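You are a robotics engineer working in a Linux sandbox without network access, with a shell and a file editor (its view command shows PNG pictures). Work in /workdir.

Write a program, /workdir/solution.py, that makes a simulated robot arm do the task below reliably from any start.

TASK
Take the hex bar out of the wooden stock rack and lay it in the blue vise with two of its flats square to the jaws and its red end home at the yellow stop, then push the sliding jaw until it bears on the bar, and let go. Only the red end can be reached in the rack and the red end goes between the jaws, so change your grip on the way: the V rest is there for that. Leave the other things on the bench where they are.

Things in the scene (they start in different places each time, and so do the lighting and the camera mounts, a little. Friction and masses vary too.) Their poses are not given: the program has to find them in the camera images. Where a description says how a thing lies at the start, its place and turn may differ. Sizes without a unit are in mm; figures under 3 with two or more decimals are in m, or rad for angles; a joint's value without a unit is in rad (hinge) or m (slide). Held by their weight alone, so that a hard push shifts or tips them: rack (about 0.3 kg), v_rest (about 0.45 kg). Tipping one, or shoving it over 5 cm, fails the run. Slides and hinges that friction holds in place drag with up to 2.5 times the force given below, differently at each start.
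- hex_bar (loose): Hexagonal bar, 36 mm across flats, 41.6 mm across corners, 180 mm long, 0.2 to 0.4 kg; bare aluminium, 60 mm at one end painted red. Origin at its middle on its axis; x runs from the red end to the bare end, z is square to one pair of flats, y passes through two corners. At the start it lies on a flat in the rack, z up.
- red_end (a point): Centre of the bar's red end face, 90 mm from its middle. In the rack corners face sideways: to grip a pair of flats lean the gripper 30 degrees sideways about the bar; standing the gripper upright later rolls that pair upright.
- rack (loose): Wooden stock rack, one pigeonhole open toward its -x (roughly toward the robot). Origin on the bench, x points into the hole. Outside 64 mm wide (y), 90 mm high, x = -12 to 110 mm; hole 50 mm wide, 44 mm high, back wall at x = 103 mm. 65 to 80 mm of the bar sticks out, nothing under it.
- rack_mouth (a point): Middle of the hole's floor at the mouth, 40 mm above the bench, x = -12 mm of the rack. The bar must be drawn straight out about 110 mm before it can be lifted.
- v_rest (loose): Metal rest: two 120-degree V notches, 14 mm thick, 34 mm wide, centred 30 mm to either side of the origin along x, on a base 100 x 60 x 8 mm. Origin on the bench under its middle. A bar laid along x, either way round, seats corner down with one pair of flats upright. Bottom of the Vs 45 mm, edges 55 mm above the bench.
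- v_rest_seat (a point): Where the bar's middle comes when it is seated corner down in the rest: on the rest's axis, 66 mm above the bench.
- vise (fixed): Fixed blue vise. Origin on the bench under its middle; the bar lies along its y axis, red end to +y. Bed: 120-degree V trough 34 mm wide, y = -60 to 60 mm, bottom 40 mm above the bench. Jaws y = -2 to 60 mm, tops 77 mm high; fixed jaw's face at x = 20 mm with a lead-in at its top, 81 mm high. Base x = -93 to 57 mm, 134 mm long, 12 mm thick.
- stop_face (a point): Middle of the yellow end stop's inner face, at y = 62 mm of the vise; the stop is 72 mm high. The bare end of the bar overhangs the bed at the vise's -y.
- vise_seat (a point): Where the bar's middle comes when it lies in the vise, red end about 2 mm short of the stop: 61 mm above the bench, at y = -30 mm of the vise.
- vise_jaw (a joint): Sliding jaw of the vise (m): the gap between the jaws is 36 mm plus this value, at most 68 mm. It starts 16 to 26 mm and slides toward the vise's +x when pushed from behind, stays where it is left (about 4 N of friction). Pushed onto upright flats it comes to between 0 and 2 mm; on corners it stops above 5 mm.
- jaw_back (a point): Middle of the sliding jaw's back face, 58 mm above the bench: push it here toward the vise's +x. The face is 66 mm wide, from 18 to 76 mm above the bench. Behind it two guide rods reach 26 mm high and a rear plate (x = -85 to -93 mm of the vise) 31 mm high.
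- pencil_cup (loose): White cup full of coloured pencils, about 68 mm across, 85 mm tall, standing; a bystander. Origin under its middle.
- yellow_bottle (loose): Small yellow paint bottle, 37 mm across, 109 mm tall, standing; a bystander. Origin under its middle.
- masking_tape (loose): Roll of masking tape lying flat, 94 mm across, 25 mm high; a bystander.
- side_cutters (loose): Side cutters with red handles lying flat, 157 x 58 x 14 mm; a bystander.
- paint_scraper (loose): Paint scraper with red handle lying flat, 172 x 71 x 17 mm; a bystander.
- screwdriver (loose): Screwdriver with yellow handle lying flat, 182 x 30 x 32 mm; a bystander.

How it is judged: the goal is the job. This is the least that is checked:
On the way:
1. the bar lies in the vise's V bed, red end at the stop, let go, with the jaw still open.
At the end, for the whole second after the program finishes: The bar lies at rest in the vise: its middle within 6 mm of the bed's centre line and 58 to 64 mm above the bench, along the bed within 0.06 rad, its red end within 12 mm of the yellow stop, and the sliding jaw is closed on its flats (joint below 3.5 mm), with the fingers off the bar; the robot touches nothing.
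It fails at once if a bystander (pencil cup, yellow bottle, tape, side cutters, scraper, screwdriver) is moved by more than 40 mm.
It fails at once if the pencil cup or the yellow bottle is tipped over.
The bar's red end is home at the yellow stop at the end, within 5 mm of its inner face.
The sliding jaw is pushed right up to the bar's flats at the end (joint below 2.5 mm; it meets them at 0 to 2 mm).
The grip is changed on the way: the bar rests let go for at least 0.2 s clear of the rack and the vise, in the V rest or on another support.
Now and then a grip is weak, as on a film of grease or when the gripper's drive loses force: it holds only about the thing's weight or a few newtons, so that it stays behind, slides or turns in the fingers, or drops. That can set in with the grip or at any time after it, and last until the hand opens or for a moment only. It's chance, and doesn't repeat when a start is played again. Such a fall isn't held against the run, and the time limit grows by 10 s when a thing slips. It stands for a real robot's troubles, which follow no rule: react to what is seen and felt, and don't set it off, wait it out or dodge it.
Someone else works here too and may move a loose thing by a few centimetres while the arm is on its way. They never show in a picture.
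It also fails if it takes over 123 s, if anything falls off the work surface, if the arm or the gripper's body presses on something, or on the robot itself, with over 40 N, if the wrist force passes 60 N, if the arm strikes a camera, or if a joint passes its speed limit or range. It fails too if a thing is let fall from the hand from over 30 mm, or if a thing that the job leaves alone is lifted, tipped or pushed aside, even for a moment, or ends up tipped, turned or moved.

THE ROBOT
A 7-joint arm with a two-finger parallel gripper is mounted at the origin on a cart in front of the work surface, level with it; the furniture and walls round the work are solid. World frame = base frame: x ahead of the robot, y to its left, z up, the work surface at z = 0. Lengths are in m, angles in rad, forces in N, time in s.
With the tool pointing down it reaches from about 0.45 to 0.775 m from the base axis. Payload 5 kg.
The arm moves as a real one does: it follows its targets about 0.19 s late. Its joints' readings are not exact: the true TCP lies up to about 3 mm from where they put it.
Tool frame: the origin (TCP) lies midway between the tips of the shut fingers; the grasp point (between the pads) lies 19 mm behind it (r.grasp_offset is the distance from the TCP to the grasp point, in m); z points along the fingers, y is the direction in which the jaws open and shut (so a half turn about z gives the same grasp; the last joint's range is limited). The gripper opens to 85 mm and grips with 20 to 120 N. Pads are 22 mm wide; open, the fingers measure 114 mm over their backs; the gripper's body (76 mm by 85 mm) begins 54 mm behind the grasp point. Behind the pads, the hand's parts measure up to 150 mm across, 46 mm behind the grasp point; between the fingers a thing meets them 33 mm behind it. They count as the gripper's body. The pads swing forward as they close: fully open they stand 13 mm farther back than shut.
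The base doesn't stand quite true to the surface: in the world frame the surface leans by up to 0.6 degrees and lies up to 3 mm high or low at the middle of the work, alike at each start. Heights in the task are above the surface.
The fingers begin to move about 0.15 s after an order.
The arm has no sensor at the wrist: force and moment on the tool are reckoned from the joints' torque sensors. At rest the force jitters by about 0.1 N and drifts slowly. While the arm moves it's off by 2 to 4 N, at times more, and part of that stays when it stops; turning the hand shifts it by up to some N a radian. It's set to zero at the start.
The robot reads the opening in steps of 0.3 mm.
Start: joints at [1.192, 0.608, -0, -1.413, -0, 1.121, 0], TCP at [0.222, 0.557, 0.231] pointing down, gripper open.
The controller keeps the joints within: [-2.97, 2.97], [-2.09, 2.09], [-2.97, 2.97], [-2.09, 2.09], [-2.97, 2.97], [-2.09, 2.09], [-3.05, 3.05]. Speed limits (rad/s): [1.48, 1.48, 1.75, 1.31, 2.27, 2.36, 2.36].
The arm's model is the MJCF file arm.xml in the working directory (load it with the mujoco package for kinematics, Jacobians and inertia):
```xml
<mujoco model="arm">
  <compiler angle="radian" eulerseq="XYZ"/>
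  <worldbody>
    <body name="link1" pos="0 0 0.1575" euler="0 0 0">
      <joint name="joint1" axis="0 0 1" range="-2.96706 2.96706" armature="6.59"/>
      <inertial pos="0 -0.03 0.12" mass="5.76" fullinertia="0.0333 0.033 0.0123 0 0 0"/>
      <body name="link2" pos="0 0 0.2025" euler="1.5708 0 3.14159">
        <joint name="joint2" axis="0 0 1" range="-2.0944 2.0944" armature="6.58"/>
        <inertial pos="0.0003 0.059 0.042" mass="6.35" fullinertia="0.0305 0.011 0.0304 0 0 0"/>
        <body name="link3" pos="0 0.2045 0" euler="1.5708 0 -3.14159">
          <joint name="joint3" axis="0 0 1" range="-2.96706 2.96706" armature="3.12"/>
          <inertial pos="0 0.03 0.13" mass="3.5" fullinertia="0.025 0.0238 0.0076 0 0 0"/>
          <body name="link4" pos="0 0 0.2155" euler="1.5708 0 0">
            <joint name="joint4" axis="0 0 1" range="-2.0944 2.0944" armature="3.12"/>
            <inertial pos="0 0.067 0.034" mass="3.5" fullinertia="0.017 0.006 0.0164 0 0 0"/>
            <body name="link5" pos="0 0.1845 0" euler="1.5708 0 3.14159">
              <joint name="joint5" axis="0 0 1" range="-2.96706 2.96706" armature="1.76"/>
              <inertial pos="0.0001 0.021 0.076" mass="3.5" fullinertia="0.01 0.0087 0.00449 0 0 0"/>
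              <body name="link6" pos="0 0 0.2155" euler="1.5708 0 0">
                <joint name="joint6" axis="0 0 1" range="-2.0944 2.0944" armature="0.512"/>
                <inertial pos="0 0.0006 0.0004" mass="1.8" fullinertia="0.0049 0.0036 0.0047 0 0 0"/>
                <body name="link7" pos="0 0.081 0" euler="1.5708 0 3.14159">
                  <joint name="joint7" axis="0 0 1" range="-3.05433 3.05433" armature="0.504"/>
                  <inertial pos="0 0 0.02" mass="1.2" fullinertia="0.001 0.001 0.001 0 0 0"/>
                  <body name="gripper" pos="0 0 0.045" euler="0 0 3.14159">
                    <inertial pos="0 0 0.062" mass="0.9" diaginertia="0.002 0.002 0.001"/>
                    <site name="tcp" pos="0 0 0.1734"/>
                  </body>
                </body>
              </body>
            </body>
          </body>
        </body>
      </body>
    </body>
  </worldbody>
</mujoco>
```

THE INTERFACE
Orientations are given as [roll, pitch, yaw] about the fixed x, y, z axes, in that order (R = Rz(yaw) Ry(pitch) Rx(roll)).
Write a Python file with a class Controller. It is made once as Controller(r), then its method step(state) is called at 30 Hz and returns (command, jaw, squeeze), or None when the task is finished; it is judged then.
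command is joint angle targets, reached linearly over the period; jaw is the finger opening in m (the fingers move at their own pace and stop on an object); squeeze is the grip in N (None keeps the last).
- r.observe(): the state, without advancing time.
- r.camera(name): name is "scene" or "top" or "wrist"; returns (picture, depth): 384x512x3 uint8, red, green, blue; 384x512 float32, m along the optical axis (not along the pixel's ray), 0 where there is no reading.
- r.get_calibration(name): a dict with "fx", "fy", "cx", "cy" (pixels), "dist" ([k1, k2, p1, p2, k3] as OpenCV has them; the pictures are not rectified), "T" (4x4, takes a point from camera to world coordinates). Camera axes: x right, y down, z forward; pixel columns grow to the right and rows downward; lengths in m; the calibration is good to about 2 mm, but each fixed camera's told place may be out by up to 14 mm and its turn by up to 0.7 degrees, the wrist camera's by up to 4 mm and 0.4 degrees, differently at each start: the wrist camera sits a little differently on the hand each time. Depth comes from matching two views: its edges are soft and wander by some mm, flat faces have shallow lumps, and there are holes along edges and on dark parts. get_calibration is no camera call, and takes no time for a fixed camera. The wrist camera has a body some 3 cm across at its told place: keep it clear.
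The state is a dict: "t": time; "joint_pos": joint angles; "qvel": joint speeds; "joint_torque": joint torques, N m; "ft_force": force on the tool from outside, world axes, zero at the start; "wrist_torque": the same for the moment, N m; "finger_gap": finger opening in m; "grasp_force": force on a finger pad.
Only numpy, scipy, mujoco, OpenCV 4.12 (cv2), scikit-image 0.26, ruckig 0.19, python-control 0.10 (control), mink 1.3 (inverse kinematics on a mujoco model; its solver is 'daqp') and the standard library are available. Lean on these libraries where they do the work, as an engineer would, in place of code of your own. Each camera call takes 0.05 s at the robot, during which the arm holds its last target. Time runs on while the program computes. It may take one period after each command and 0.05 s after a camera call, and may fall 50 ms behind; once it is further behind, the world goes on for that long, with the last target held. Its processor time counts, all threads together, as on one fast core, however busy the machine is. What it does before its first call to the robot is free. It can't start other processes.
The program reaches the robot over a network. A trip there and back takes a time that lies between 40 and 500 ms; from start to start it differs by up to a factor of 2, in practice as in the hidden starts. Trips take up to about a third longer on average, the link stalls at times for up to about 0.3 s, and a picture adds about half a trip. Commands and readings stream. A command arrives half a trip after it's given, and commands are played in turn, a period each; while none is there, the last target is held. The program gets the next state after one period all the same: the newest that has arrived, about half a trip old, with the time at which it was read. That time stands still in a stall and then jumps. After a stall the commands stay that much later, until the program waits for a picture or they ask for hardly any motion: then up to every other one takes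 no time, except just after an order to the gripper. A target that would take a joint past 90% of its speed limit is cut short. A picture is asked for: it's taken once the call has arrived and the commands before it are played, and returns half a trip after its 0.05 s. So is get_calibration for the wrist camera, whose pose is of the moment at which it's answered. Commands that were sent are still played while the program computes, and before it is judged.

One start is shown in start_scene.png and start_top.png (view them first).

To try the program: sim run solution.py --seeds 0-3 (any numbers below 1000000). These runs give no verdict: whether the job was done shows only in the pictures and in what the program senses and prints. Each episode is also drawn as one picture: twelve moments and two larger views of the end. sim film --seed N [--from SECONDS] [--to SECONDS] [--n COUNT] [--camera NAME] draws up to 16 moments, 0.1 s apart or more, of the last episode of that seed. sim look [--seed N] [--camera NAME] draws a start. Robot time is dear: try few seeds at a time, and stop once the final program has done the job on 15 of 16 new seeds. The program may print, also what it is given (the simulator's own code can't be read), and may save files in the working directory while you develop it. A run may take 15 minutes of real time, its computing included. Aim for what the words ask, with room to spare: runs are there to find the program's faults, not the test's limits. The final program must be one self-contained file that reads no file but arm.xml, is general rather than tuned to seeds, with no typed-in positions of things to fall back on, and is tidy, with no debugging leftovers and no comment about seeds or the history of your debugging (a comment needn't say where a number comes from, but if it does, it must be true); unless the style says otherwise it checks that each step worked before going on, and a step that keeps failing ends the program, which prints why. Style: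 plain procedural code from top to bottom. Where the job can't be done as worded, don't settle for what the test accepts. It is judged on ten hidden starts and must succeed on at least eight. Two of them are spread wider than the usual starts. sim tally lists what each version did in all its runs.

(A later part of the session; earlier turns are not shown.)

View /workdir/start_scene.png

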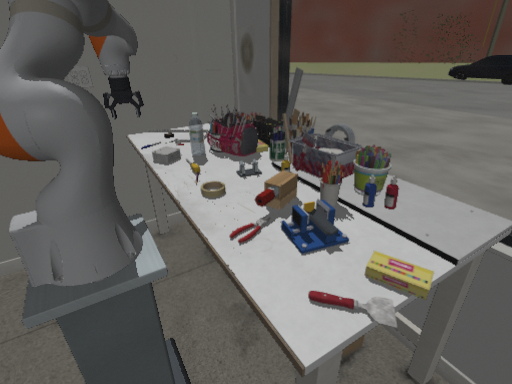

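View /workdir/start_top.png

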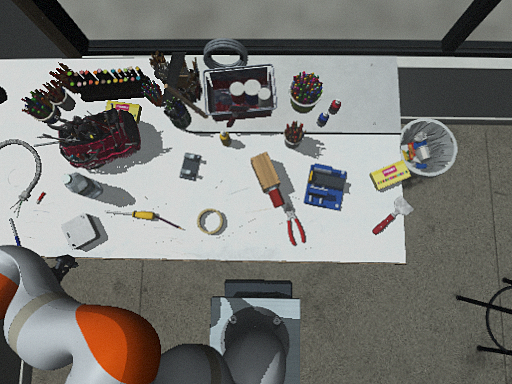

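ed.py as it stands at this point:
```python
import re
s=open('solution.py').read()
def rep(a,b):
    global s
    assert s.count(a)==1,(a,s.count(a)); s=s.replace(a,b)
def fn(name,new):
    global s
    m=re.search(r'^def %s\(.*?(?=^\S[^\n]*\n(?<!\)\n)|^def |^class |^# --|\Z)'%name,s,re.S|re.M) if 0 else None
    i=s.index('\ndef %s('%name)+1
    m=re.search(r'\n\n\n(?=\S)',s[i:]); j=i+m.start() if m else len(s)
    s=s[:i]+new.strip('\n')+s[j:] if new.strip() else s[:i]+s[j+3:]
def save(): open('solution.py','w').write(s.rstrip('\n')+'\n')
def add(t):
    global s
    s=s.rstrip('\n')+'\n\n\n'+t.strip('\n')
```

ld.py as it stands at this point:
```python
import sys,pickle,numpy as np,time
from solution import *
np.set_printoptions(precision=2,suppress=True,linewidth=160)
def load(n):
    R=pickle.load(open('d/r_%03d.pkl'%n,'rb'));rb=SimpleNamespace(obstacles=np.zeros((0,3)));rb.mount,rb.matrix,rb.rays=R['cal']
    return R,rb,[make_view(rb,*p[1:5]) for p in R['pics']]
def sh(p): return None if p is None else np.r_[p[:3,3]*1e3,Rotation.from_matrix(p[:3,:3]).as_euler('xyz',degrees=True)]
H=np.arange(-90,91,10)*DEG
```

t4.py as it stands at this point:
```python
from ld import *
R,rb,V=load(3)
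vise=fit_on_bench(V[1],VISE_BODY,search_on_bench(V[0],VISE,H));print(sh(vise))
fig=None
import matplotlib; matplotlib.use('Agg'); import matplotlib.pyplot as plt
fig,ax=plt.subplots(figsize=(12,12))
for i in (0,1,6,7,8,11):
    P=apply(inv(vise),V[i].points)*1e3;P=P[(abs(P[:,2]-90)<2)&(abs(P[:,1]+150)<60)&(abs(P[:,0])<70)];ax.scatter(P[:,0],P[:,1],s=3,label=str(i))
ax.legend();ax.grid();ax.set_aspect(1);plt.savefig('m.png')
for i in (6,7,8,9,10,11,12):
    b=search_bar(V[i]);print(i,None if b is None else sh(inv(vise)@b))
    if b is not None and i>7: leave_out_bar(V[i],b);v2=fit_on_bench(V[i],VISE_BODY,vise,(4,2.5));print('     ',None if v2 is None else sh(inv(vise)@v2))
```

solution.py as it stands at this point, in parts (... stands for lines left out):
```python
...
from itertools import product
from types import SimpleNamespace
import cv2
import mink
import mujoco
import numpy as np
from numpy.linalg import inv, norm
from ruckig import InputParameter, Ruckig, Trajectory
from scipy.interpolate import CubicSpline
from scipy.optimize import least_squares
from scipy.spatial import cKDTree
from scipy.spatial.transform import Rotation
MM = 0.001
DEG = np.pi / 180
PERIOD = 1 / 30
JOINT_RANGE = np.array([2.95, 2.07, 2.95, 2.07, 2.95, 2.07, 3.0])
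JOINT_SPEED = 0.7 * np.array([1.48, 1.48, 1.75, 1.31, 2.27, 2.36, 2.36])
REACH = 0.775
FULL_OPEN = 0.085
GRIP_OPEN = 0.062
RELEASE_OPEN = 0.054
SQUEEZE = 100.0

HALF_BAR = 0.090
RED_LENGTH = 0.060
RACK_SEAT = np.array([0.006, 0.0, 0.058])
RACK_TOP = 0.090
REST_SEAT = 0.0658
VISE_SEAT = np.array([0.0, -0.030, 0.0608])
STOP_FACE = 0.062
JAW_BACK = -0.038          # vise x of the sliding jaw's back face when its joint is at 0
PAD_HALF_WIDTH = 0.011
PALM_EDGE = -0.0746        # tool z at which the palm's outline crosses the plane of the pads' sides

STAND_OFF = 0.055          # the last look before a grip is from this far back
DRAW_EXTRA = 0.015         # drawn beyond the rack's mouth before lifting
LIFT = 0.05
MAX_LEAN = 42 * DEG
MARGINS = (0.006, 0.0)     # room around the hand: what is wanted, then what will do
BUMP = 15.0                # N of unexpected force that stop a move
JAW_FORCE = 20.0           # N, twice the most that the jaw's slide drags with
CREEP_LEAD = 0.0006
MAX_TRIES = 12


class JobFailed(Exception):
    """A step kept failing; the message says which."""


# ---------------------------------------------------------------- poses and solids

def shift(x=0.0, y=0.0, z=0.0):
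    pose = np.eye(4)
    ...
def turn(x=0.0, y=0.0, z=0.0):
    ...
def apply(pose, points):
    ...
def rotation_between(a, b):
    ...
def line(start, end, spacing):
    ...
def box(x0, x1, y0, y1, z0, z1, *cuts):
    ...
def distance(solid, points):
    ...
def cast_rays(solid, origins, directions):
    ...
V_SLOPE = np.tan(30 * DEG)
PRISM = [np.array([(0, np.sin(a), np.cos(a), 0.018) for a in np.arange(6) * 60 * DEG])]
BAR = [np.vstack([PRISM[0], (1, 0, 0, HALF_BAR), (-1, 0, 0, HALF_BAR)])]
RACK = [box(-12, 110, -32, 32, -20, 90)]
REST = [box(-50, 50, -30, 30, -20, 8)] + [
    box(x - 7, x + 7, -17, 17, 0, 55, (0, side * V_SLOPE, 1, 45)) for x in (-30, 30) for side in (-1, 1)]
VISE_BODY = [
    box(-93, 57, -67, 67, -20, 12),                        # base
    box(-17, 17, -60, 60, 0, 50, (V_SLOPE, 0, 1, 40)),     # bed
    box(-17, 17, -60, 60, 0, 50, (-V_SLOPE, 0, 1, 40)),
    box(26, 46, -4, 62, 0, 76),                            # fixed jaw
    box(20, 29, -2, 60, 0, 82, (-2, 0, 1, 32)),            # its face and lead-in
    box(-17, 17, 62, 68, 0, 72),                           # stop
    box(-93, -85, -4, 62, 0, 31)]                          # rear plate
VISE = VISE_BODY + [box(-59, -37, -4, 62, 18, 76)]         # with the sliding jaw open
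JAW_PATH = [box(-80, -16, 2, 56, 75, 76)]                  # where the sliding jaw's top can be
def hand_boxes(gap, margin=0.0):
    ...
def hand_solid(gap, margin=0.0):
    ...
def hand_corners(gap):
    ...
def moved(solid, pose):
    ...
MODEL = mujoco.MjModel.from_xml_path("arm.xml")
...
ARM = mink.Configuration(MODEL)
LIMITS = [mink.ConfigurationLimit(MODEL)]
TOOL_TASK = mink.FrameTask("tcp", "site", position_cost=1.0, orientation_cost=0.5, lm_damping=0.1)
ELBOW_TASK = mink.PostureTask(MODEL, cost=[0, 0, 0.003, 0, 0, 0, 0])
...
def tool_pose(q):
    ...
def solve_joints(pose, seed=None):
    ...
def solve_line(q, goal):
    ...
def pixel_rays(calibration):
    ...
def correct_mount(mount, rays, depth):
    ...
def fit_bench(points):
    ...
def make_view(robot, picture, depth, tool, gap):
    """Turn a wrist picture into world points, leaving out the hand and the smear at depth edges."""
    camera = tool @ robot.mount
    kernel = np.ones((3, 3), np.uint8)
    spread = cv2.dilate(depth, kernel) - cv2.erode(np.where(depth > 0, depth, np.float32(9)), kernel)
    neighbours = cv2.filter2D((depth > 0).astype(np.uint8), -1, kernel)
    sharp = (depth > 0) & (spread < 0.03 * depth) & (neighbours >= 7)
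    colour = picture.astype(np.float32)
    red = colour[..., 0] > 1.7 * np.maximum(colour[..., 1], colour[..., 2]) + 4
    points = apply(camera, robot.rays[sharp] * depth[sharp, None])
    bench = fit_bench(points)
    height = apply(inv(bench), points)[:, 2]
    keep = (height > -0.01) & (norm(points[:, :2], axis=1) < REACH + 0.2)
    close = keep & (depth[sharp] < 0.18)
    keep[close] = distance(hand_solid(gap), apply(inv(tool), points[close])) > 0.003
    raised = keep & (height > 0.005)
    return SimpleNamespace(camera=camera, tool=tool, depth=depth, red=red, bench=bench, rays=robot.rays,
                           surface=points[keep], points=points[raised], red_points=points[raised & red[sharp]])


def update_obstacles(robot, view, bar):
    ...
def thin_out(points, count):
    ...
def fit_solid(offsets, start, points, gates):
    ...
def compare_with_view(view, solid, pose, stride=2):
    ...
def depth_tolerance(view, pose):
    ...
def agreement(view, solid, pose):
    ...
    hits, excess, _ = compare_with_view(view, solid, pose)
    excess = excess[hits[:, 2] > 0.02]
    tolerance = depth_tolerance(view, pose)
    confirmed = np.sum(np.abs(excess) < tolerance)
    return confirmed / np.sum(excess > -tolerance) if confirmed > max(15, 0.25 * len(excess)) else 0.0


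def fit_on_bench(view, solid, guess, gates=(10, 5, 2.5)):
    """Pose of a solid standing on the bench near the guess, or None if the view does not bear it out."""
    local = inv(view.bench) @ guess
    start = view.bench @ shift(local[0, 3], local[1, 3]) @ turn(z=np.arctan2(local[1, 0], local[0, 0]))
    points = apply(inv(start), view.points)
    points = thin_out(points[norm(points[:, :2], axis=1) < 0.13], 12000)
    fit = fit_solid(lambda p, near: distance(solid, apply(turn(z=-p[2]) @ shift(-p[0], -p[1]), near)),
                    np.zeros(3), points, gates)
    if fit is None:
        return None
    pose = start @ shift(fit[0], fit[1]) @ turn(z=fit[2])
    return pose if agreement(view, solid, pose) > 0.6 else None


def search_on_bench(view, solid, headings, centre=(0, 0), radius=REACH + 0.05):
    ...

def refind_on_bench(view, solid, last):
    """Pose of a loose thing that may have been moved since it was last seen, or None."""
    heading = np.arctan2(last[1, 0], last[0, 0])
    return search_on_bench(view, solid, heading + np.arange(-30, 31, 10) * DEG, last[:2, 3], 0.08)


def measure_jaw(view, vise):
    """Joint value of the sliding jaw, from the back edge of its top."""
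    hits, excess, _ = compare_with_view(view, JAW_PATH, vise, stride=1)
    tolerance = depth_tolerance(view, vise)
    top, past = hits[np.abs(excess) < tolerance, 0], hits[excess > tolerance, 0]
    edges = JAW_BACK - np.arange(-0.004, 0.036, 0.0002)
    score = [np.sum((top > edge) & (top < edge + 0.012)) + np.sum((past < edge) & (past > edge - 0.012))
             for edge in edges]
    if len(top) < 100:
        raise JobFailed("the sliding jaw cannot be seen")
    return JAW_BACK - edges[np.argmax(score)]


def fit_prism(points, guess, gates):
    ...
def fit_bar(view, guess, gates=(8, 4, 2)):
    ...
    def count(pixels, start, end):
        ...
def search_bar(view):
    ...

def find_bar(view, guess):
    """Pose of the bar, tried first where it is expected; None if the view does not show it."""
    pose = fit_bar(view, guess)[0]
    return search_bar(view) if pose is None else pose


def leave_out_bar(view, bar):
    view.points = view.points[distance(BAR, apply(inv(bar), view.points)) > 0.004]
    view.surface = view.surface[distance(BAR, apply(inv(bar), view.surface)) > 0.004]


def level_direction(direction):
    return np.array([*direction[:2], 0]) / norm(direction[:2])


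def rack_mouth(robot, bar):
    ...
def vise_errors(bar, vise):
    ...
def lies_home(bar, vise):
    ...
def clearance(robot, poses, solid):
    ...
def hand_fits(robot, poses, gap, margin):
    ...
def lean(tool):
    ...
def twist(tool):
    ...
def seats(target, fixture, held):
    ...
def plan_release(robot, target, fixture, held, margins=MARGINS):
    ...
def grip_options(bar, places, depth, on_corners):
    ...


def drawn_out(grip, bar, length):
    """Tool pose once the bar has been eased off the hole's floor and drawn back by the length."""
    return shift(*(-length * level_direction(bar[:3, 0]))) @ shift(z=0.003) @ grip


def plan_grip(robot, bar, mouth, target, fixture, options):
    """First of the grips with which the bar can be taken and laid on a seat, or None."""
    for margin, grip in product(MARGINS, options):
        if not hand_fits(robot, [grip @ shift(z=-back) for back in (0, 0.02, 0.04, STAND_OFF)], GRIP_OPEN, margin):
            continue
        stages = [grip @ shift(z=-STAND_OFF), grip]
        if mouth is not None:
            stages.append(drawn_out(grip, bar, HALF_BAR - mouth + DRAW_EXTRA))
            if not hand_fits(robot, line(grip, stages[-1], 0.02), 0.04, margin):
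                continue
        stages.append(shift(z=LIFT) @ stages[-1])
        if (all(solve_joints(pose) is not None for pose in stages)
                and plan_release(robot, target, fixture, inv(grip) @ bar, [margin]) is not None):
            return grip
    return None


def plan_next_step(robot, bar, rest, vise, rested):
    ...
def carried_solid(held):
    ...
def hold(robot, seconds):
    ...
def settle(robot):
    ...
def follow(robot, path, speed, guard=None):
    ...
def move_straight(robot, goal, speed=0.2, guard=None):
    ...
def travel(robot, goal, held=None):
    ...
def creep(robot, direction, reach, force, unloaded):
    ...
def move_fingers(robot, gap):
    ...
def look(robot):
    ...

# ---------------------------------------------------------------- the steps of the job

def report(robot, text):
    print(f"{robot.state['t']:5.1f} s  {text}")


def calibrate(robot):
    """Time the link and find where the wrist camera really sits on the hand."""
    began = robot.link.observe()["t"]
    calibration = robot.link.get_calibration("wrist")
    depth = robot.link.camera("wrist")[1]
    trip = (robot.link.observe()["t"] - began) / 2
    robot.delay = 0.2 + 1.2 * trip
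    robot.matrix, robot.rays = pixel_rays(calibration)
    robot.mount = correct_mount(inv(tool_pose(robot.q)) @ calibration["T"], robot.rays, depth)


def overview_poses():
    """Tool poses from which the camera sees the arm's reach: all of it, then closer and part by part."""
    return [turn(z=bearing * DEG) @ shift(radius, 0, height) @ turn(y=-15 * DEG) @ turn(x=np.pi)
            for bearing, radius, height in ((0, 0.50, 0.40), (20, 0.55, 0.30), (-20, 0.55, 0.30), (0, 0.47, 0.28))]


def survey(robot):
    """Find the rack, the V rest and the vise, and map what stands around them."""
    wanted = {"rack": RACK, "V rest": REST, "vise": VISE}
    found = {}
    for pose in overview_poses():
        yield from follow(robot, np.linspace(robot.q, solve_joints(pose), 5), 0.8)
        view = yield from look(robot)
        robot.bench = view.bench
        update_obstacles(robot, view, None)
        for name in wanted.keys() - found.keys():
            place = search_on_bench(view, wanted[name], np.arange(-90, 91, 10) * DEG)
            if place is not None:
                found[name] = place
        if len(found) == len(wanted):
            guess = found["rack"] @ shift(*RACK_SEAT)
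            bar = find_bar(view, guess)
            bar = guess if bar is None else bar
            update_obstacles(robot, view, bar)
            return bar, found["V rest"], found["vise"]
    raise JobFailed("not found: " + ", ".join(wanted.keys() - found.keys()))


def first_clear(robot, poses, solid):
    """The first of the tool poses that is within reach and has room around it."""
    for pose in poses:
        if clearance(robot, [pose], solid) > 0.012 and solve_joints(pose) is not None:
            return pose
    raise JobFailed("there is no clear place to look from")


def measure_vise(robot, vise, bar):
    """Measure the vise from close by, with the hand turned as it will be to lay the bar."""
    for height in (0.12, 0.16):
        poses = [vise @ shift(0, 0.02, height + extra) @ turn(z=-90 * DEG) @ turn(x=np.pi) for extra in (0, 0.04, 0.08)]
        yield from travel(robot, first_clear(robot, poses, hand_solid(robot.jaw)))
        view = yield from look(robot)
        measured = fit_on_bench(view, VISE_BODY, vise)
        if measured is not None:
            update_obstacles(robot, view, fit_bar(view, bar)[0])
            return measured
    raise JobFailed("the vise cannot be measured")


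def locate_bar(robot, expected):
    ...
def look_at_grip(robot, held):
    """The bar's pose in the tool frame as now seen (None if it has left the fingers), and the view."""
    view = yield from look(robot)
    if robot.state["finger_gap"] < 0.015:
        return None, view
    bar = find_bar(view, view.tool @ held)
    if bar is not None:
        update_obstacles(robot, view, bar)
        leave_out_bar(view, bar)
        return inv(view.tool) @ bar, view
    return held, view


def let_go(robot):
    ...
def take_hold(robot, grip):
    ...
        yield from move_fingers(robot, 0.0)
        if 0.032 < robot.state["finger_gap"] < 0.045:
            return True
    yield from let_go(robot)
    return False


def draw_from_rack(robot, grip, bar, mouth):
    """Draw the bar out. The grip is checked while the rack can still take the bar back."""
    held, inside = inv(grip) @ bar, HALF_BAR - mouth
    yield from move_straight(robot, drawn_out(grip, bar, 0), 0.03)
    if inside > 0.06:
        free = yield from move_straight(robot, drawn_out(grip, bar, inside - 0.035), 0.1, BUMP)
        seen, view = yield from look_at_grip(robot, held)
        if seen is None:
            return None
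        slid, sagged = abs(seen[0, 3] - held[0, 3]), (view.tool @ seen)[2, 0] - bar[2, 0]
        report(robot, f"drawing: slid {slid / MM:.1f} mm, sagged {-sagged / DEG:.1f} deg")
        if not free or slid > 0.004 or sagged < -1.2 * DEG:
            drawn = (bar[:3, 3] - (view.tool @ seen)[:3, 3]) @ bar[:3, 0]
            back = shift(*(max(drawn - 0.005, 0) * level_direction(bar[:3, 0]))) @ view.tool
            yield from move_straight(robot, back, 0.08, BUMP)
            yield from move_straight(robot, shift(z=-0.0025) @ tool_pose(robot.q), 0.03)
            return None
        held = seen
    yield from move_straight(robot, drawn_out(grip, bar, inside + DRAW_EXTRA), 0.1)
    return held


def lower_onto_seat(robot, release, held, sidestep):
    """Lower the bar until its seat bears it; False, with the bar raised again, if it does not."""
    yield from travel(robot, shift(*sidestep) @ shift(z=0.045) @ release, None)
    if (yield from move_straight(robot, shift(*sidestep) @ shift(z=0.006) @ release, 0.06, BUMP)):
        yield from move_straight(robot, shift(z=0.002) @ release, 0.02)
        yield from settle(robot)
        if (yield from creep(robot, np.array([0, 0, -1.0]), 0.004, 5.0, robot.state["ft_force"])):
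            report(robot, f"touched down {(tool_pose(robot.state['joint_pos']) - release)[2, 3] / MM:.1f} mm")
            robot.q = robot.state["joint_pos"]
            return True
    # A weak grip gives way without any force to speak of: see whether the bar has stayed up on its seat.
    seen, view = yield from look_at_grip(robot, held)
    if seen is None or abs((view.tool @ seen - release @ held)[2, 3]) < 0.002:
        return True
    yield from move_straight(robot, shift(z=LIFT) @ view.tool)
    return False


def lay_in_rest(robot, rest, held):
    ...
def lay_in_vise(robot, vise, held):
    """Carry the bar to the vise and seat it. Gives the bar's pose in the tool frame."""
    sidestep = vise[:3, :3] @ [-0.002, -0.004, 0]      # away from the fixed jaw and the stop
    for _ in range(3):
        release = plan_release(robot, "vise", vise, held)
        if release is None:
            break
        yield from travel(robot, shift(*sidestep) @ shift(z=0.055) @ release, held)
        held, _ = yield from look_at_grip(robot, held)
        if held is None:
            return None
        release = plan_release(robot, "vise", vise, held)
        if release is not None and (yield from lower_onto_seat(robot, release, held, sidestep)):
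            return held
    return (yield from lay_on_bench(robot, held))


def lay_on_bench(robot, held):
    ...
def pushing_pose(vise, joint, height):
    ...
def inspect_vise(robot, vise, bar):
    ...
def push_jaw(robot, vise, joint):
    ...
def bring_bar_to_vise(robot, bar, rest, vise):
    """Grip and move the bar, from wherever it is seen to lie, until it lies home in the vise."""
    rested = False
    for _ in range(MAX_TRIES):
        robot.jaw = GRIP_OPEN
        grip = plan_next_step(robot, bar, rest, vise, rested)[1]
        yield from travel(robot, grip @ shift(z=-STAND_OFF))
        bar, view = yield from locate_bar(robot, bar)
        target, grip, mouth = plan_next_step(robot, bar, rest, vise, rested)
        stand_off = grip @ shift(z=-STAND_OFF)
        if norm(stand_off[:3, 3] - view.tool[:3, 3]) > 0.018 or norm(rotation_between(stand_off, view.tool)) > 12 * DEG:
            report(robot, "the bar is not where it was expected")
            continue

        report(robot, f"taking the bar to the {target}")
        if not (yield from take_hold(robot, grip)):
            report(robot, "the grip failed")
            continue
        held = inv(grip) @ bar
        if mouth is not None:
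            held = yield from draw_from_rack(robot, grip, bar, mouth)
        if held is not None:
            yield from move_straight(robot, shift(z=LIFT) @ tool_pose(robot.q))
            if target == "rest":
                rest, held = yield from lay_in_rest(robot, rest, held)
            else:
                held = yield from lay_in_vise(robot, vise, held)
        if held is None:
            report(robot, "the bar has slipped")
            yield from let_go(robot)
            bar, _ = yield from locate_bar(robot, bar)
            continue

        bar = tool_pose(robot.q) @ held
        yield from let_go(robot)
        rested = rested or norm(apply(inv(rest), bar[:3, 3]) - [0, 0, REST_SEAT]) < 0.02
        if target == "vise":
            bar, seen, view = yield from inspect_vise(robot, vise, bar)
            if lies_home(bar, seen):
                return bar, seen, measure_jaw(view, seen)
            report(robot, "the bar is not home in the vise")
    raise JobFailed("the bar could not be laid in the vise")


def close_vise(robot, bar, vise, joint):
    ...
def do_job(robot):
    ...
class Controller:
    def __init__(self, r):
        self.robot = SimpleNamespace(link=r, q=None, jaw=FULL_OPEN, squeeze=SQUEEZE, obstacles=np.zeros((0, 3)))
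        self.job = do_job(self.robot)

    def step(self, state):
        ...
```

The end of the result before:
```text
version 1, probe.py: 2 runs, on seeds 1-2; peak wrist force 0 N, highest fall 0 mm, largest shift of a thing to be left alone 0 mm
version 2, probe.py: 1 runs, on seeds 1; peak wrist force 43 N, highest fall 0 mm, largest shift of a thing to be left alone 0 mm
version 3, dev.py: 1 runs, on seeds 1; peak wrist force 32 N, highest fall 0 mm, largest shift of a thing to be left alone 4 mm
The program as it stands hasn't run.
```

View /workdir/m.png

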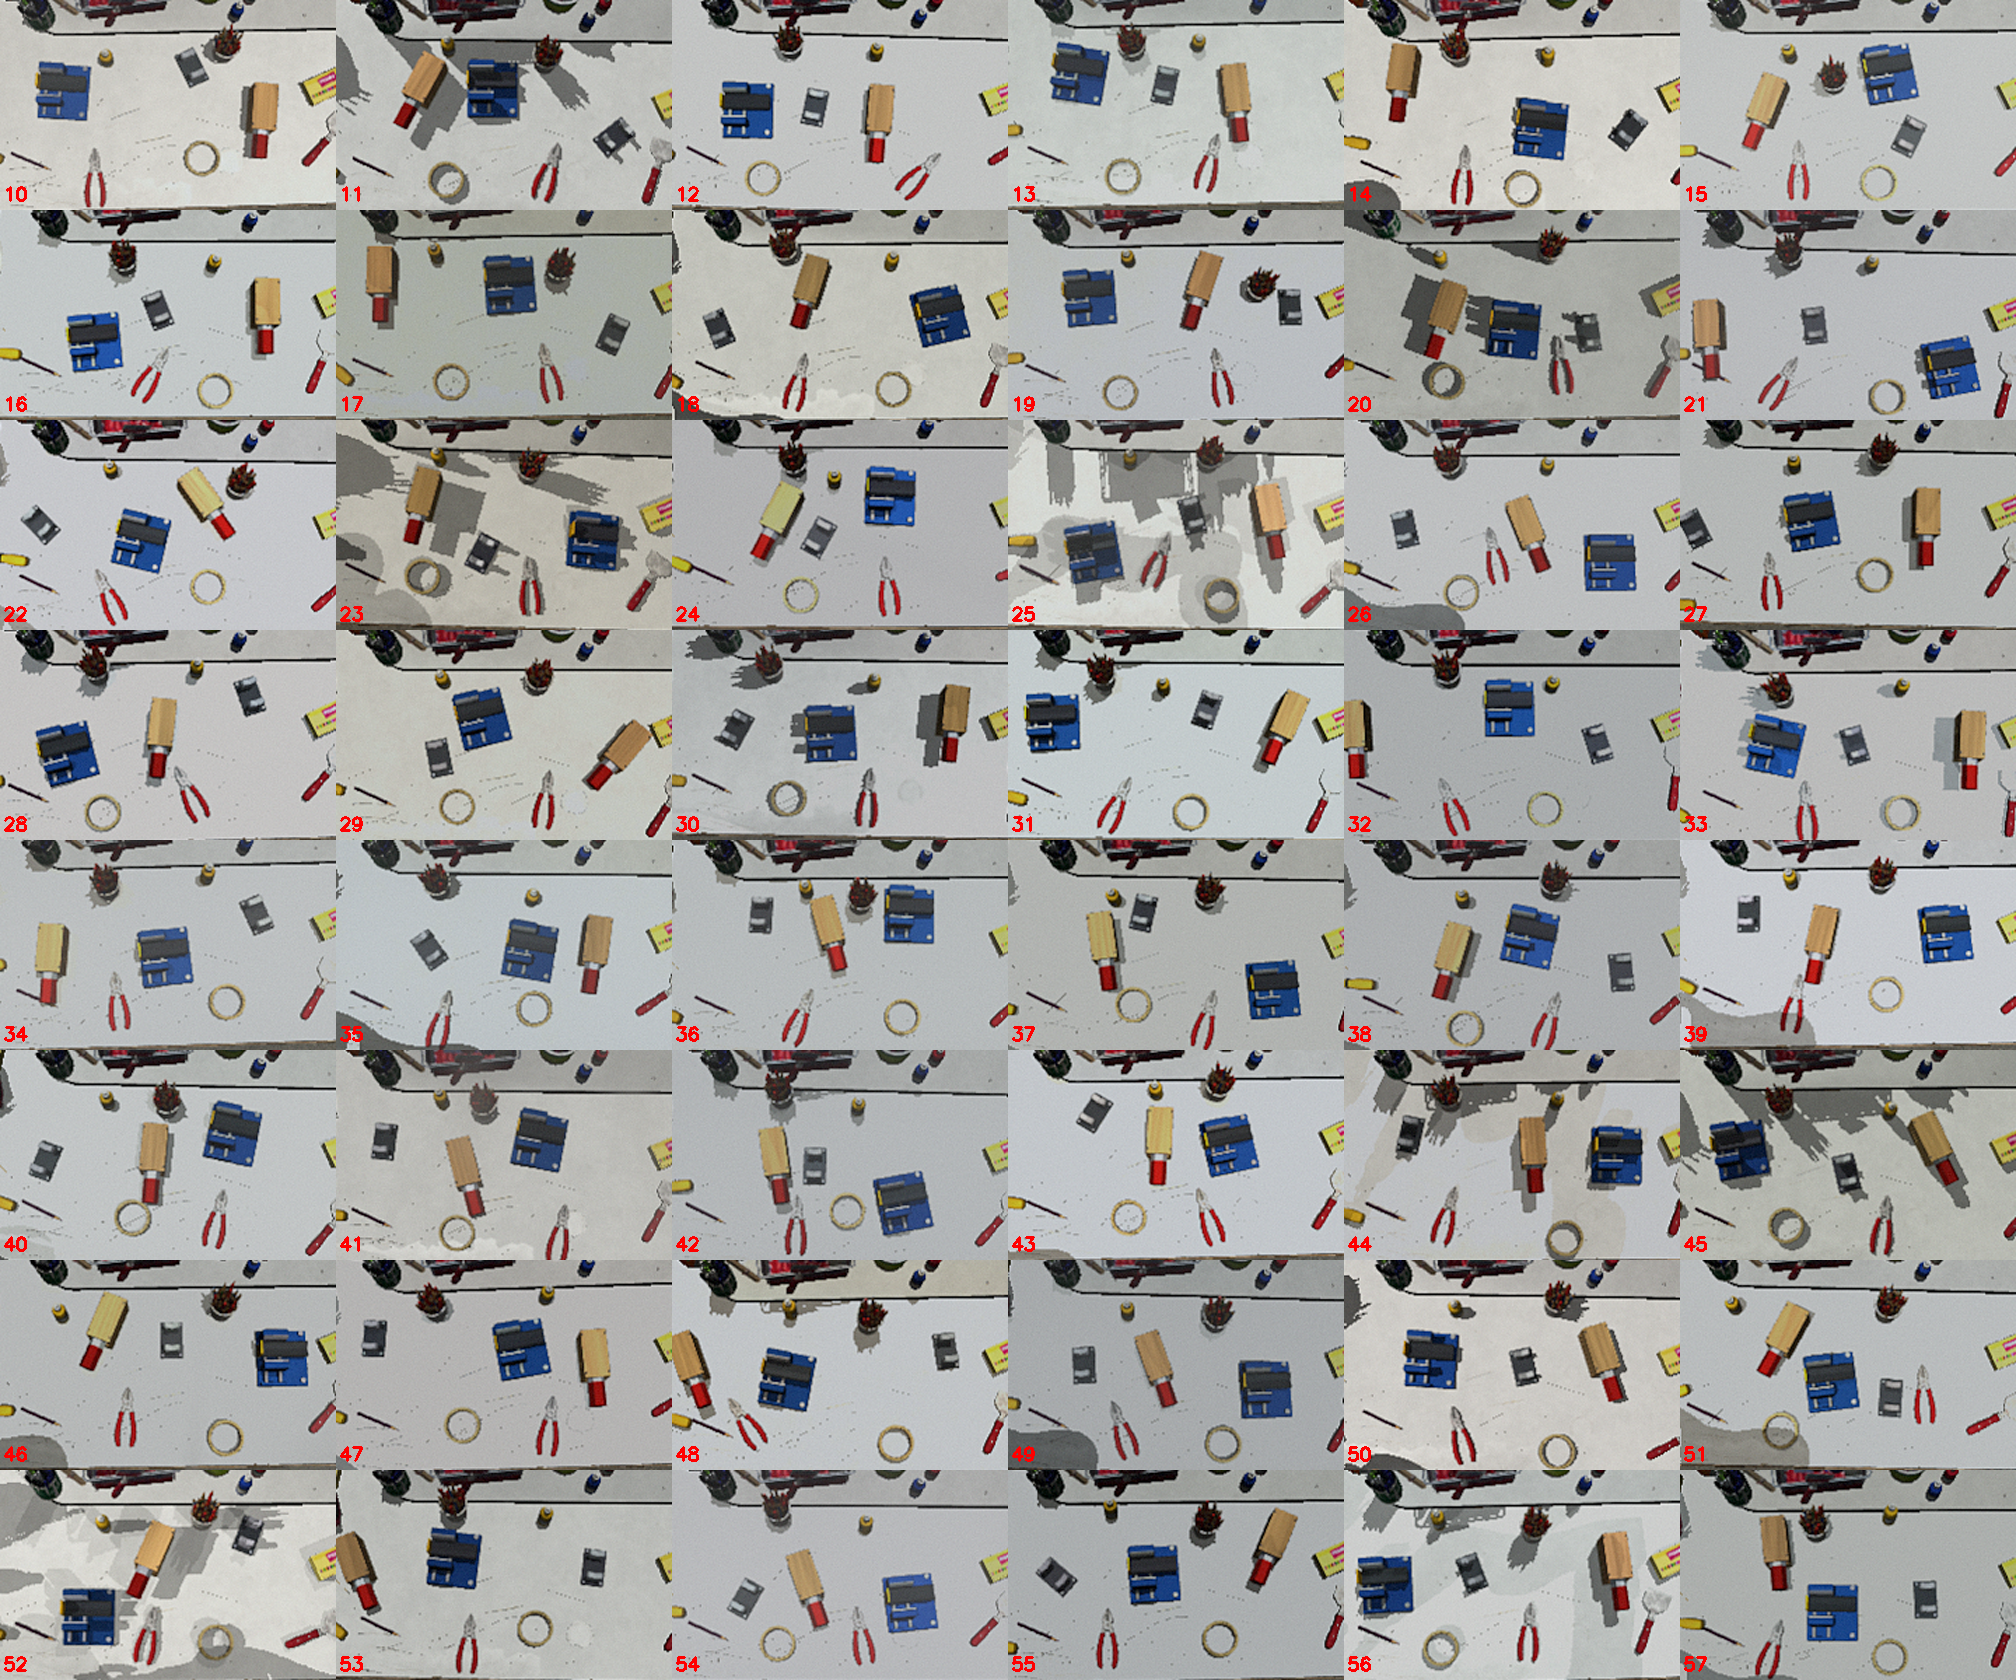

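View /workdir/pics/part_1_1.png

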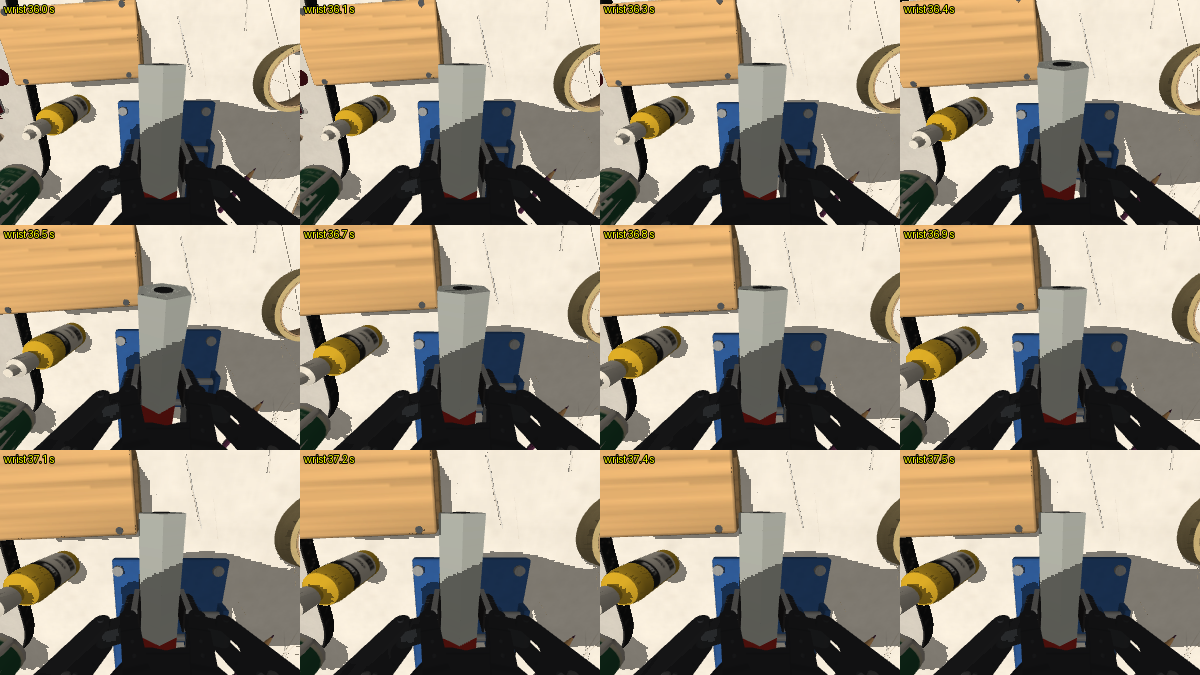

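```bash
cd /workdir; cat > e3.py <<'E'
from ed import *
rep("""    points = apply(camera, robot.rays[sharp]""","""    yellow = (colour[..., 1] > 2 * colour[..., 2] + 4) & (colour[..., 1] > 0.6 * colour[..., 0])
    points = apply(camera, robot.rays[sharp]""")
rep("""depth=depth, red=red, bench=bench, rays=robot.rays,
                           surface=points[keep], points=points[raised], red_points=points[raised & red[sharp]])""",
"""rays=robot.rays, depth=depth, red=red, yellow=yellow,
                           bench=bench, surface=points[keep], points=points[raised],
                           red_points=points[raised & red[sharp]])""")
rep("def measure_jaw(",'''def align_with_stop(view, vise):
    """Slide the vise's pose along its bed until the far top edge of the yellow stop is where it is seen."""
    camera = inv(vise) @ view.camera
    directions = view.rays[view.yellow] @ camera[:3, :3].T
    hits = camera[:3, 3] + directions * (STOP_TOP - camera[2, 3]) / directions[:, 2:]
    hits = hits[(np.abs(hits[:, 0]) < 0.012) & (np.abs(hits[:, 1] - STOP_BACK) < 0.006)]
    if len(hits) < 40:
        return vise
    edge = np.mean(np.sort(hits[:, 1])[-25:]) + 0.0003      # the outermost pixels' centres lie inside the edge
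    return vise @ shift(y=edge - STOP_BACK)


def measure_jaw(''')
rep("STOP_FACE = 0.062\n","STOP_FACE = 0.062\nSTOP_BACK = 0.068\nSTOP_TOP = 0.072\n")
rep("""    leave_out_bar(view, bar)
    seen = fit_on_bench(view, VISE_BODY, vise, gates=(4, 2.5))
    return bar, vise if seen is None else seen, view
""","""    return bar, align_with_stop(view, vise), view
""")
rep("def fit_on_bench(view, solid, guess, gates=(10, 5, 2.5)):","def fit_on_bench(view, solid, guess):")
rep("np.zeros(3), points, gates)","np.zeros(3), points, (10, 5, 2.5))")
rep("            return measured\n","            return align_with_stop(view, measured)\n")
fn('rack_mouth','''
def rack_roof(robot, bar):
    """Points of the rack's top near the line of the bar, and their places along and across that line."""
    ahead = level_direction(bar[:3, 0])
    roof = robot.obstacles[np.abs(apply(inv(robot.bench), robot.obstacles)[:, 2] - RACK_TOP) < 0.004]
    along, across = np.array([ahead, np.cross([0, 0, 1], ahead)]) @ (roof - bar[:3, 3]).T
    near = (along > -HALF_BAR) & (along < HALF_BAR + 0.04) & (np.abs(across) < 0.045)
    return roof[near], along[near], across[near]


def rack_mouth(robot, bar):
    """Where along the bar the rack's roof begins, or None if its bare end is not under the roof."""
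    _, along, across = rack_roof(robot, bar)
    along = along[np.abs(across) < 0.02]
    tail_height = apply(bar, np.array([HALF_BAR, 0, 0]))[2]
    if len(along) < 40 or not 0.045 < tail_height < 0.08:
        return None
    return np.percentile(along, 1) - 0.002
''')
rep("def plan_grip(",'''def plan_rack_shift(robot, bar, vise):
    """Least sideways shift that takes the rack out of the room the bar needs in the vise; mostly none."""
    roof = rack_roof(robot, bar)[0]
    aside = np.cross([0, 0, 1], level_direction(bar[:3, 0]))
    aside *= np.sign(aside @ (bar[:3, 3] - vise[:3, 3]))
    room = [box(-22, 22, -125, 0, 0, 200)]
    for length in np.arange(0, 0.031, 0.003):
        if np.sum(distance(room, apply(inv(vise), roof + length * aside)) < 0) == 0:
            break
    return length * aside


def plan_sidestep(robot, vise, release, held):
    """Offset at which the bar comes down into the open vise with most room, up to what is enough."""
    def room(sidestep):
        poses = [shift(*sidestep) @ shift(z=height) @ release @ held for height in (0.015, 0.03, 0.045)]
        return min(clearance(robot, poses, BAR), 0.003)
    return max((vise[:3, :3] @ [x, y, 0] for x in (-0.003, -0.006, -0.009) for y in (-0.003, -0.001)), key=room)


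def plan_grip(''')
fn('travel','''
def routes(start, goal):
    """Ways between two tool poses: direct, then by corners that lie nearer to the robot."""
    def drawn_in(pose, radius):
        return shift(*(min(radius - norm(pose[:2, 3]), 0) * level_direction(pose[:3, 3]))) @ pose
    yield [goal]
    if norm(start[:2, 3] - goal[:2, 3]) > 0.1:
        inner = min(norm(start[:2, 3]), norm(goal[:2, 3]))
        for radius in [inner] + [radius for radius in (0.53, 0.46) if radius < inner - 0.03]:
            yield [drawn_in(start, radius), drawn_in(goal, radius), goal]


def plan_travel(robot, goal, solid):
    """Joint paths that rise, cross over and come down to the goal, as low as the things on the way allow."""
    start = tool_pose(robot.q)
    needed = np.clip(clearance(robot, [start, goal], solid) - 0.002, 0.003, 0.02)
    for height in min(start[2, 3], goal[2, 3]) + np.arange(0, 0.3, 0.02):
        over_start, over_goal = (shift(z=max(height - pose[2, 3], 0)) @ pose for pose in (start, goal))
        if clearance(robot, [over_start, over_goal], solid) < needed:
            continue
        rise = solve_line(robot.q, over_start)
        for route in routes(over_start, over_goal) if rise is not None else ():
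            corners = [rise[-1]] + [solve_joints(pose) for pose in route]
            if any(q is None for q in corners):
                continue
            legs = [np.linspace(a, b, int(np.abs(b - a).max() / 0.04) + 3) for a, b in zip(corners, corners[1:])]
            if all(clearance(robot, [tool_pose(q)], solid) >= needed for q in np.vstack(legs)):
                descent = solve_line(corners[-1], goal)
                if descent is not None:
                    return [rise, *legs, descent]
    raise JobFailed("there is no clear way to the next place")


def travel(robot, goal, held=None):
    solid = hand_solid(robot.jaw) if held is None else hand_solid(0.04) + carried_solid(held)
    for path in plan_travel(robot, goal, solid):
        if np.abs(path[-1] - path[0]).max() > 0.001:
            yield from follow(robot, path, 0.5 if held is None else 0.35)
''')
fn('calibrate','''
def calibrate(robot):
    """Time the link, find where the wrist camera really sits on the hand, and begin the obstacle map."""
    began = robot.link.observe()["t"]
    calibration = robot.link.get_calibration("wrist")
    picture, depth = robot.link.camera("wrist")
    trip = (robot.link.observe()["t"] - began) / 2
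    robot.delay = 0.2 + 1.2 * trip
    robot.matrix, robot.rays = pixel_rays(calibration)
    tool = tool_pose(robot.q)
    robot.mount = correct_mount(inv(tool) @ calibration["T"], robot.rays, depth)
    update_obstacles(robot, make_view(robot, picture, depth, tool, FULL_OPEN), None)
''')
fn('overview_poses','''
def overview_pose(bearing, radius, height):
    """Tool pose in which the camera looks about straight down."""
    return turn(z=bearing) @ shift(radius, 0, height) @ turn(y=-15 * DEG) @ turn(x=np.pi)
''')
rep("overview_poses():\n        if pose is not None:\n            yield from travel(robot, pose)","[overview_pose(*place) for place in OVERVIEWS]:\n        if pose is not None:\n            yield from travel(robot, pose)")
rep("MAX_TRIES = 12\n","""MAX_TRIES = 12

# Bearing, radius and height of the tool for a look at the whole reach, at its two sides and at its near part.
OVERVIEWS = [(0, 0.50, 0.40), (30 * DEG, 0.52, 0.35), (-30 * DEG, 0.52, 0.35), (0, 0.47, 0.28)]
""")
fn('survey','''
def survey(robot):
    """Find the rack, the V rest and the vise, and map what stands around them."""
    wanted = {"rack": RACK, "V rest": REST, "vise": VISE}
    found, bar = {}, None
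    for bearing, radius, height in OVERVIEWS:
        far_out = any(np.arctan2(pose[1, 3], pose[0, 3]) * np.sign(bearing) > 27 * DEG for pose in found.values())
        if len(found) == len(wanted) and not far_out:
            continue
        yield from travel(robot, overview_pose(bearing, radius, height))
        view = yield from look(robot)
        robot.bench = view.bench
        for name, solid in wanted.items():
            if name not in found or far_out:
                pose = search_on_bench(view, solid, np.arange(-90, 91, 10) * DEG)
                if pose is not None and (name not in found or sight_slant(view, pose) < 25 * DEG):
                    found[name] = pose
        if "rack" in found:
            guess = found["rack"] @ shift(*RACK_SEAT) if bar is None else bar
            bar = fit_bar(view, guess)[0]
            bar = guess if bar is None else bar
        update_obstacles(robot, view, bar)
    if len(found) < len(wanted):
        raise JobFailed("not found: " + ", ".join(wanted.keys() - found.keys()))
    return bar, found["V rest"], found["vise"]
'''.replace("""            if name not in found or far_out:
                pose = search_on_bench(view, solid, np.arange(-90, 91, 10) * DEG)
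                if pose is not None and (name not in found or sight_slant(view, pose) < 25 * DEG):
                    found[name] = pose
""","""            pose = None if name in found else search_on_bench(view, solid, np.arange(-90, 91, 10) * DEG)
            if pose is not None:
                found[name] = pose
"""))
rep("""def draw_from_rack(robot, grip, bar, mouth):""","""def draw_from_rack(robot, grip, bar, mouth, vise):""")
rep("""    yield from move_straight(robot, drawn_out(grip, bar, 0), 0.03)
""","""    yield from move_straight(robot, drawn_out(grip, bar, 0), 0.03)
    aside = plan_rack_shift(robot, bar, vise)
    if aside.any() and inside > 0.09 and not robot.rack_shifted:
        report(robot, f"the rack stands where the bar has to lie: moving it {norm(aside) / MM:.0f} mm")
        robot.rack_shifted = True
        pushed = aside + HOLE_PLAY * aside / norm(aside)
        yield from move_straight(robot, shift(*pushed) @ drawn_out(grip, bar, 0), 0.03, BUMP)
        grip, bar = shift(*aside) @ grip, shift(*aside) @ bar
        yield from move_straight(robot, drawn_out(grip, bar, 0), 0.03)
""")
rep("grip, bar, mouth)\n        if held","grip, bar, mouth, vise)\n        if held")
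rep("RACK_TOP = 0.090\n","RACK_TOP = 0.090\nHOLE_PLAY = 0.004\n")
rep("squeeze=SQUEEZE, obstacles=np.zeros((0, 3)))","squeeze=SQUEEZE,\n                                     obstacles=np.zeros((0, 3)), rack_shifted=False)")
rep("""    sidestep = vise[:3, :3] @ [-0.002, -0.004, 0]      # away from the fixed jaw and the stop
""","")
rep("""        yield from travel(robot, shift(*sidestep) @ shift(z=0.055) @ release, held)
""","""        sidestep = plan_sidestep(robot, vise, release, held)
        yield from travel(robot, shift(*sidestep) @ shift(z=0.06) @ release, held)
""")
rep("""    if (yield from move_straight(robot, shift(*sidestep) @ shift(z=0.006) @ release, 0.06, BUMP)):""",
"""    above_slope = 0.004 + V_SLOPE * norm(sidestep)
    if (yield from move_straight(robot, shift(*sidestep) @ shift(z=above_slope) @ release, 0.06, BUMP)):""")
rep("shift(z=0.045) @ release, None)","shift(z=0.055) @ release, held)")
rep("""    yield from travel(robot, shift(*sidestep) @ shift(z=0.055) @ release, held)
""","""    over_seat = shift(*sidestep) @ shift(z=0.06) @ release
    yield from move_straight(robot, shift(z=max(tool_pose(robot.q)[2, 3] - over_seat[2, 3], 0)) @ over_seat)
""")
save()
E
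python e3.py; cat > t4.py <<'E'
from ld import *
R,rb,V=load(3)
vise=fit_on_bench(V[1],VISE_BODY,search_on_bench(V[0],VISE,H));print(sh(vise))
for i in (1,8,9,11,12):
    v2=align_with_stop(V[i],vise);print(i,sh(inv(vise)@v2)[1],measure_jaw(V[i],v2))
    if i>1: print(np.array(vise_errors(search_bar(V[i]),v2))*[1e3,1e3,1e3,57,57])
im=R['pics'][8][1];cv2.imwrite('m.png',np.hstack([cv2.resize(R['pics'][i][1][60:160,180:280,::-1]*np.uint8(2),None,fx=7,fy=7,interpolation=cv2.INTER_CUBIC) for i in (8,11)]))
E
python t4.py; cat solution.py rec.txt > dev.py; sim run dev.py --seeds 21-22; sim run dev.py --seeds 35; sim run dev.py --seeds 17
```

```text
[578.19 209.24   1.18   0.57   0.12   1.79]
1 -2.0703959319598173 0.019400000000000008
8 0.09106682282794543 0.019400000000000008
[-1.05 -0.43  2.58  0.41 -0.2 ]
9 -1.346541157444342 0.020600000000000014
[-1.81 -0.24  2.52  0.45 -0.32]
11 0.05332553152029296 0.019400000000000008
[-1.03 -0.41  1.26  0.44 -0.47]
12 0.08152529006688614 0.0
[ 0.9   0.74  1.2   0.36 -0.31]
seed 21: stopped at 39.01 s: the force at the wrist passed 60 N (39.01 s, 3.19 s of it while the program computed)
  peaks (forces smoothed over 0.04 s; joint_speed as a share of its limit): {'wrist_N': 65.65, 'joint_speed': 0.7}
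  printed:
     16.7 s  taking the bar to the rest
     23.2 s     held [50.0, -0.0, -11.0, -150.0, 0.0, 0.0] -> [51.0, -1.4, -6.5, -127.7, -1.2, -2.3] gap 34.8 F 95
     26.4 s  touched down 3.3 mm
     30.4 s  the bar is not where it was expected
     33.6 s  taking the bar to the vise
seed 22: ran (85.26 s, 5.4 s of it while the program computed)
  peaks (forces smoothed over 0.04 s; joint_speed as a share of its limit): {'wrist_N': 35.53, 'joint_speed': 0.7}
  printed:
     13.5 s  taking the bar to the rest
     18.4 s     held [45.0, 0.0, -15.0, -150.0, 0.0, 0.0] -> [45.0, -0.3, -14.5, -150.1, -0.0, -0.0] gap 34.5 F 100
     18.4 s  drawing: slid 0.0 mm, sagged 0.0 deg
     18.9 s  the bar has slipped
     22.7 s  taking the bar to the rest
     27.2 s     held [45.0, -0.0, -15.0, -150.0, 0.0, 0.0] -> [44.8, -0.5, -14.3, -149.8, -0.2, -0.3] gap 34.5 F 100
     27.2 s  drawing: slid 0.2 mm, sagged 0.3 deg
     27.6 s  the bar has slipped
     33.5 s  taking the bar to the rest
     38.4 s     held [42.3, 0.0, 0.4, 150.0, -20.0, -0.0] -> [42.5, -0.3, 1.1, 149.9, -20.1, -0.1] gap 34.5 F 100
     38.4 s  drawing: slid 0.3 mm, sagged 0.1 deg
     46.2 s     held [42.5, -0.3, 1.1, 149.9, -20.1, -0.1] -> [42.5, -0.3, 1.2, 149.9, -20.1, -0.0] gap 34.5 F 100
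     52.2 s  touched down -0.7 mm
     55.6 s  taking the bar to the vise
     62.7 s     held [-9.0, 0.0, -10.0, 150.0, 0.0, 0.0] -> [-8.8, -0.1, -9.4, 149.7, -0.0, -0.1] gap 34.2 F 100
     67.3 s  touched down 0.1 mm
              home [-0.3 -0.1  3.7  0.4  0.5]
     83.6 s  jaw at -0.2 mm, red end 3.8 mm from the stop
              home [1.6 1.1 3.8 0.4 0. ]
     83.6 s  done
    /workdir/d/r_004.pkl delay 0.59
seed 21 drawn, picture: /workdir/pics/film_6_21.png
seed 22 drawn, picture: /workdir/pics/film_6_22.png
2 run
seed 35: ran (67.09 s, 3.2 s of it while the program computed)
  peaks (forces smoothed over 0.04 s; joint_speed as a share of its limit): {'wrist_N': 33.13, 'joint_speed': 0.7}
  printed:
     11.8 s  taking the bar to the rest
     16.0 s     held [45.0, -0.0, -15.0, 150.0, 0.0, 0.0] -> [45.0, 2.1, -15.3, 149.1, 0.9, 1.7] gap 34.5 F 98
     16.0 s  drawing: slid 0.0 mm, sagged 0.1 deg
     16.4 s  the bar has slipped
     20.2 s  taking the bar to the rest
     25.0 s     held [45.0, 0.0, -15.0, 150.0, 0.0, 0.0] -> [45.5, -0.2, -14.3, 150.1, -0.1, 0.1] gap 34.5 F 100
     25.0 s  drawing: slid 0.5 mm, sagged 0.1 deg
     31.8 s     held [45.5, -0.2, -14.3, 150.1, -0.1, 0.1] -> [45.5, -0.2, -14.3, 150.0, -0.0, 0.2] gap 34.5 F 100
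     36.6 s  touched down 0.3 mm
     39.6 s  taking the bar to the vise
     45.2 s     held [-9.0, -0.0, -10.0, 150.0, 0.0, 0.0] -> [-8.5, -0.3, -6.5, 150.2, 1.5, -0.2] gap 33.8 F 105
     49.6 s  touched down 0.5 mm
              home [-0.8 -0.3  2.8  0.3 -0.5]
     65.5 s  jaw at 0.4 mm, red end 3.0 mm from the stop
              home [ 1.2  0.8  3.   0.3 -0.2]
     65.5 s  done
    /workdir/d/r_005.pkl delay 0.58
seed 35 drawn, picture: /workdir/pics/film_7_35.png
1 run
seed 17: stopped at 40.06 s: the force at the wrist passed 60 N (40.06 s, 2.08 s of it while the program computed)
  peaks (forces smoothed over 0.04 s; joint_speed as a share of its limit): {'wrist_N': 61.67, 'joint_speed': 0.7}
  printed:
     13.2 s  taking the bar to the rest
     17.7 s     held [48.2, -0.0, -15.0, 150.0, 0.0, 0.0] -> [48.7, 0.5, -15.6, 149.5, 1.4, 0.7] gap 34.5 F 101
     17.7 s  drawing: slid 0.5 mm, sagged -0.8 deg
     24.8 s     held [48.7, 0.5, -15.6, 149.5, 1.4, 0.7] -> [48.5, 0.3, -15.5, 149.6, 1.4, 0.7] gap 34.5 F 101
     29.4 s  touched down 0.1 mm
     32.2 s  taking the bar to the vise
     38.6 s     held [-9.0, -0.0, -10.0, 150.0, 0.0, -0.0] -> [-8.5, -0.2, -9.4, 149.8, 0.1, 0.0] gap 34.2 F 100
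seed 17 drawn, picture: /workdir/pics/film_8_17.png
1 run
```

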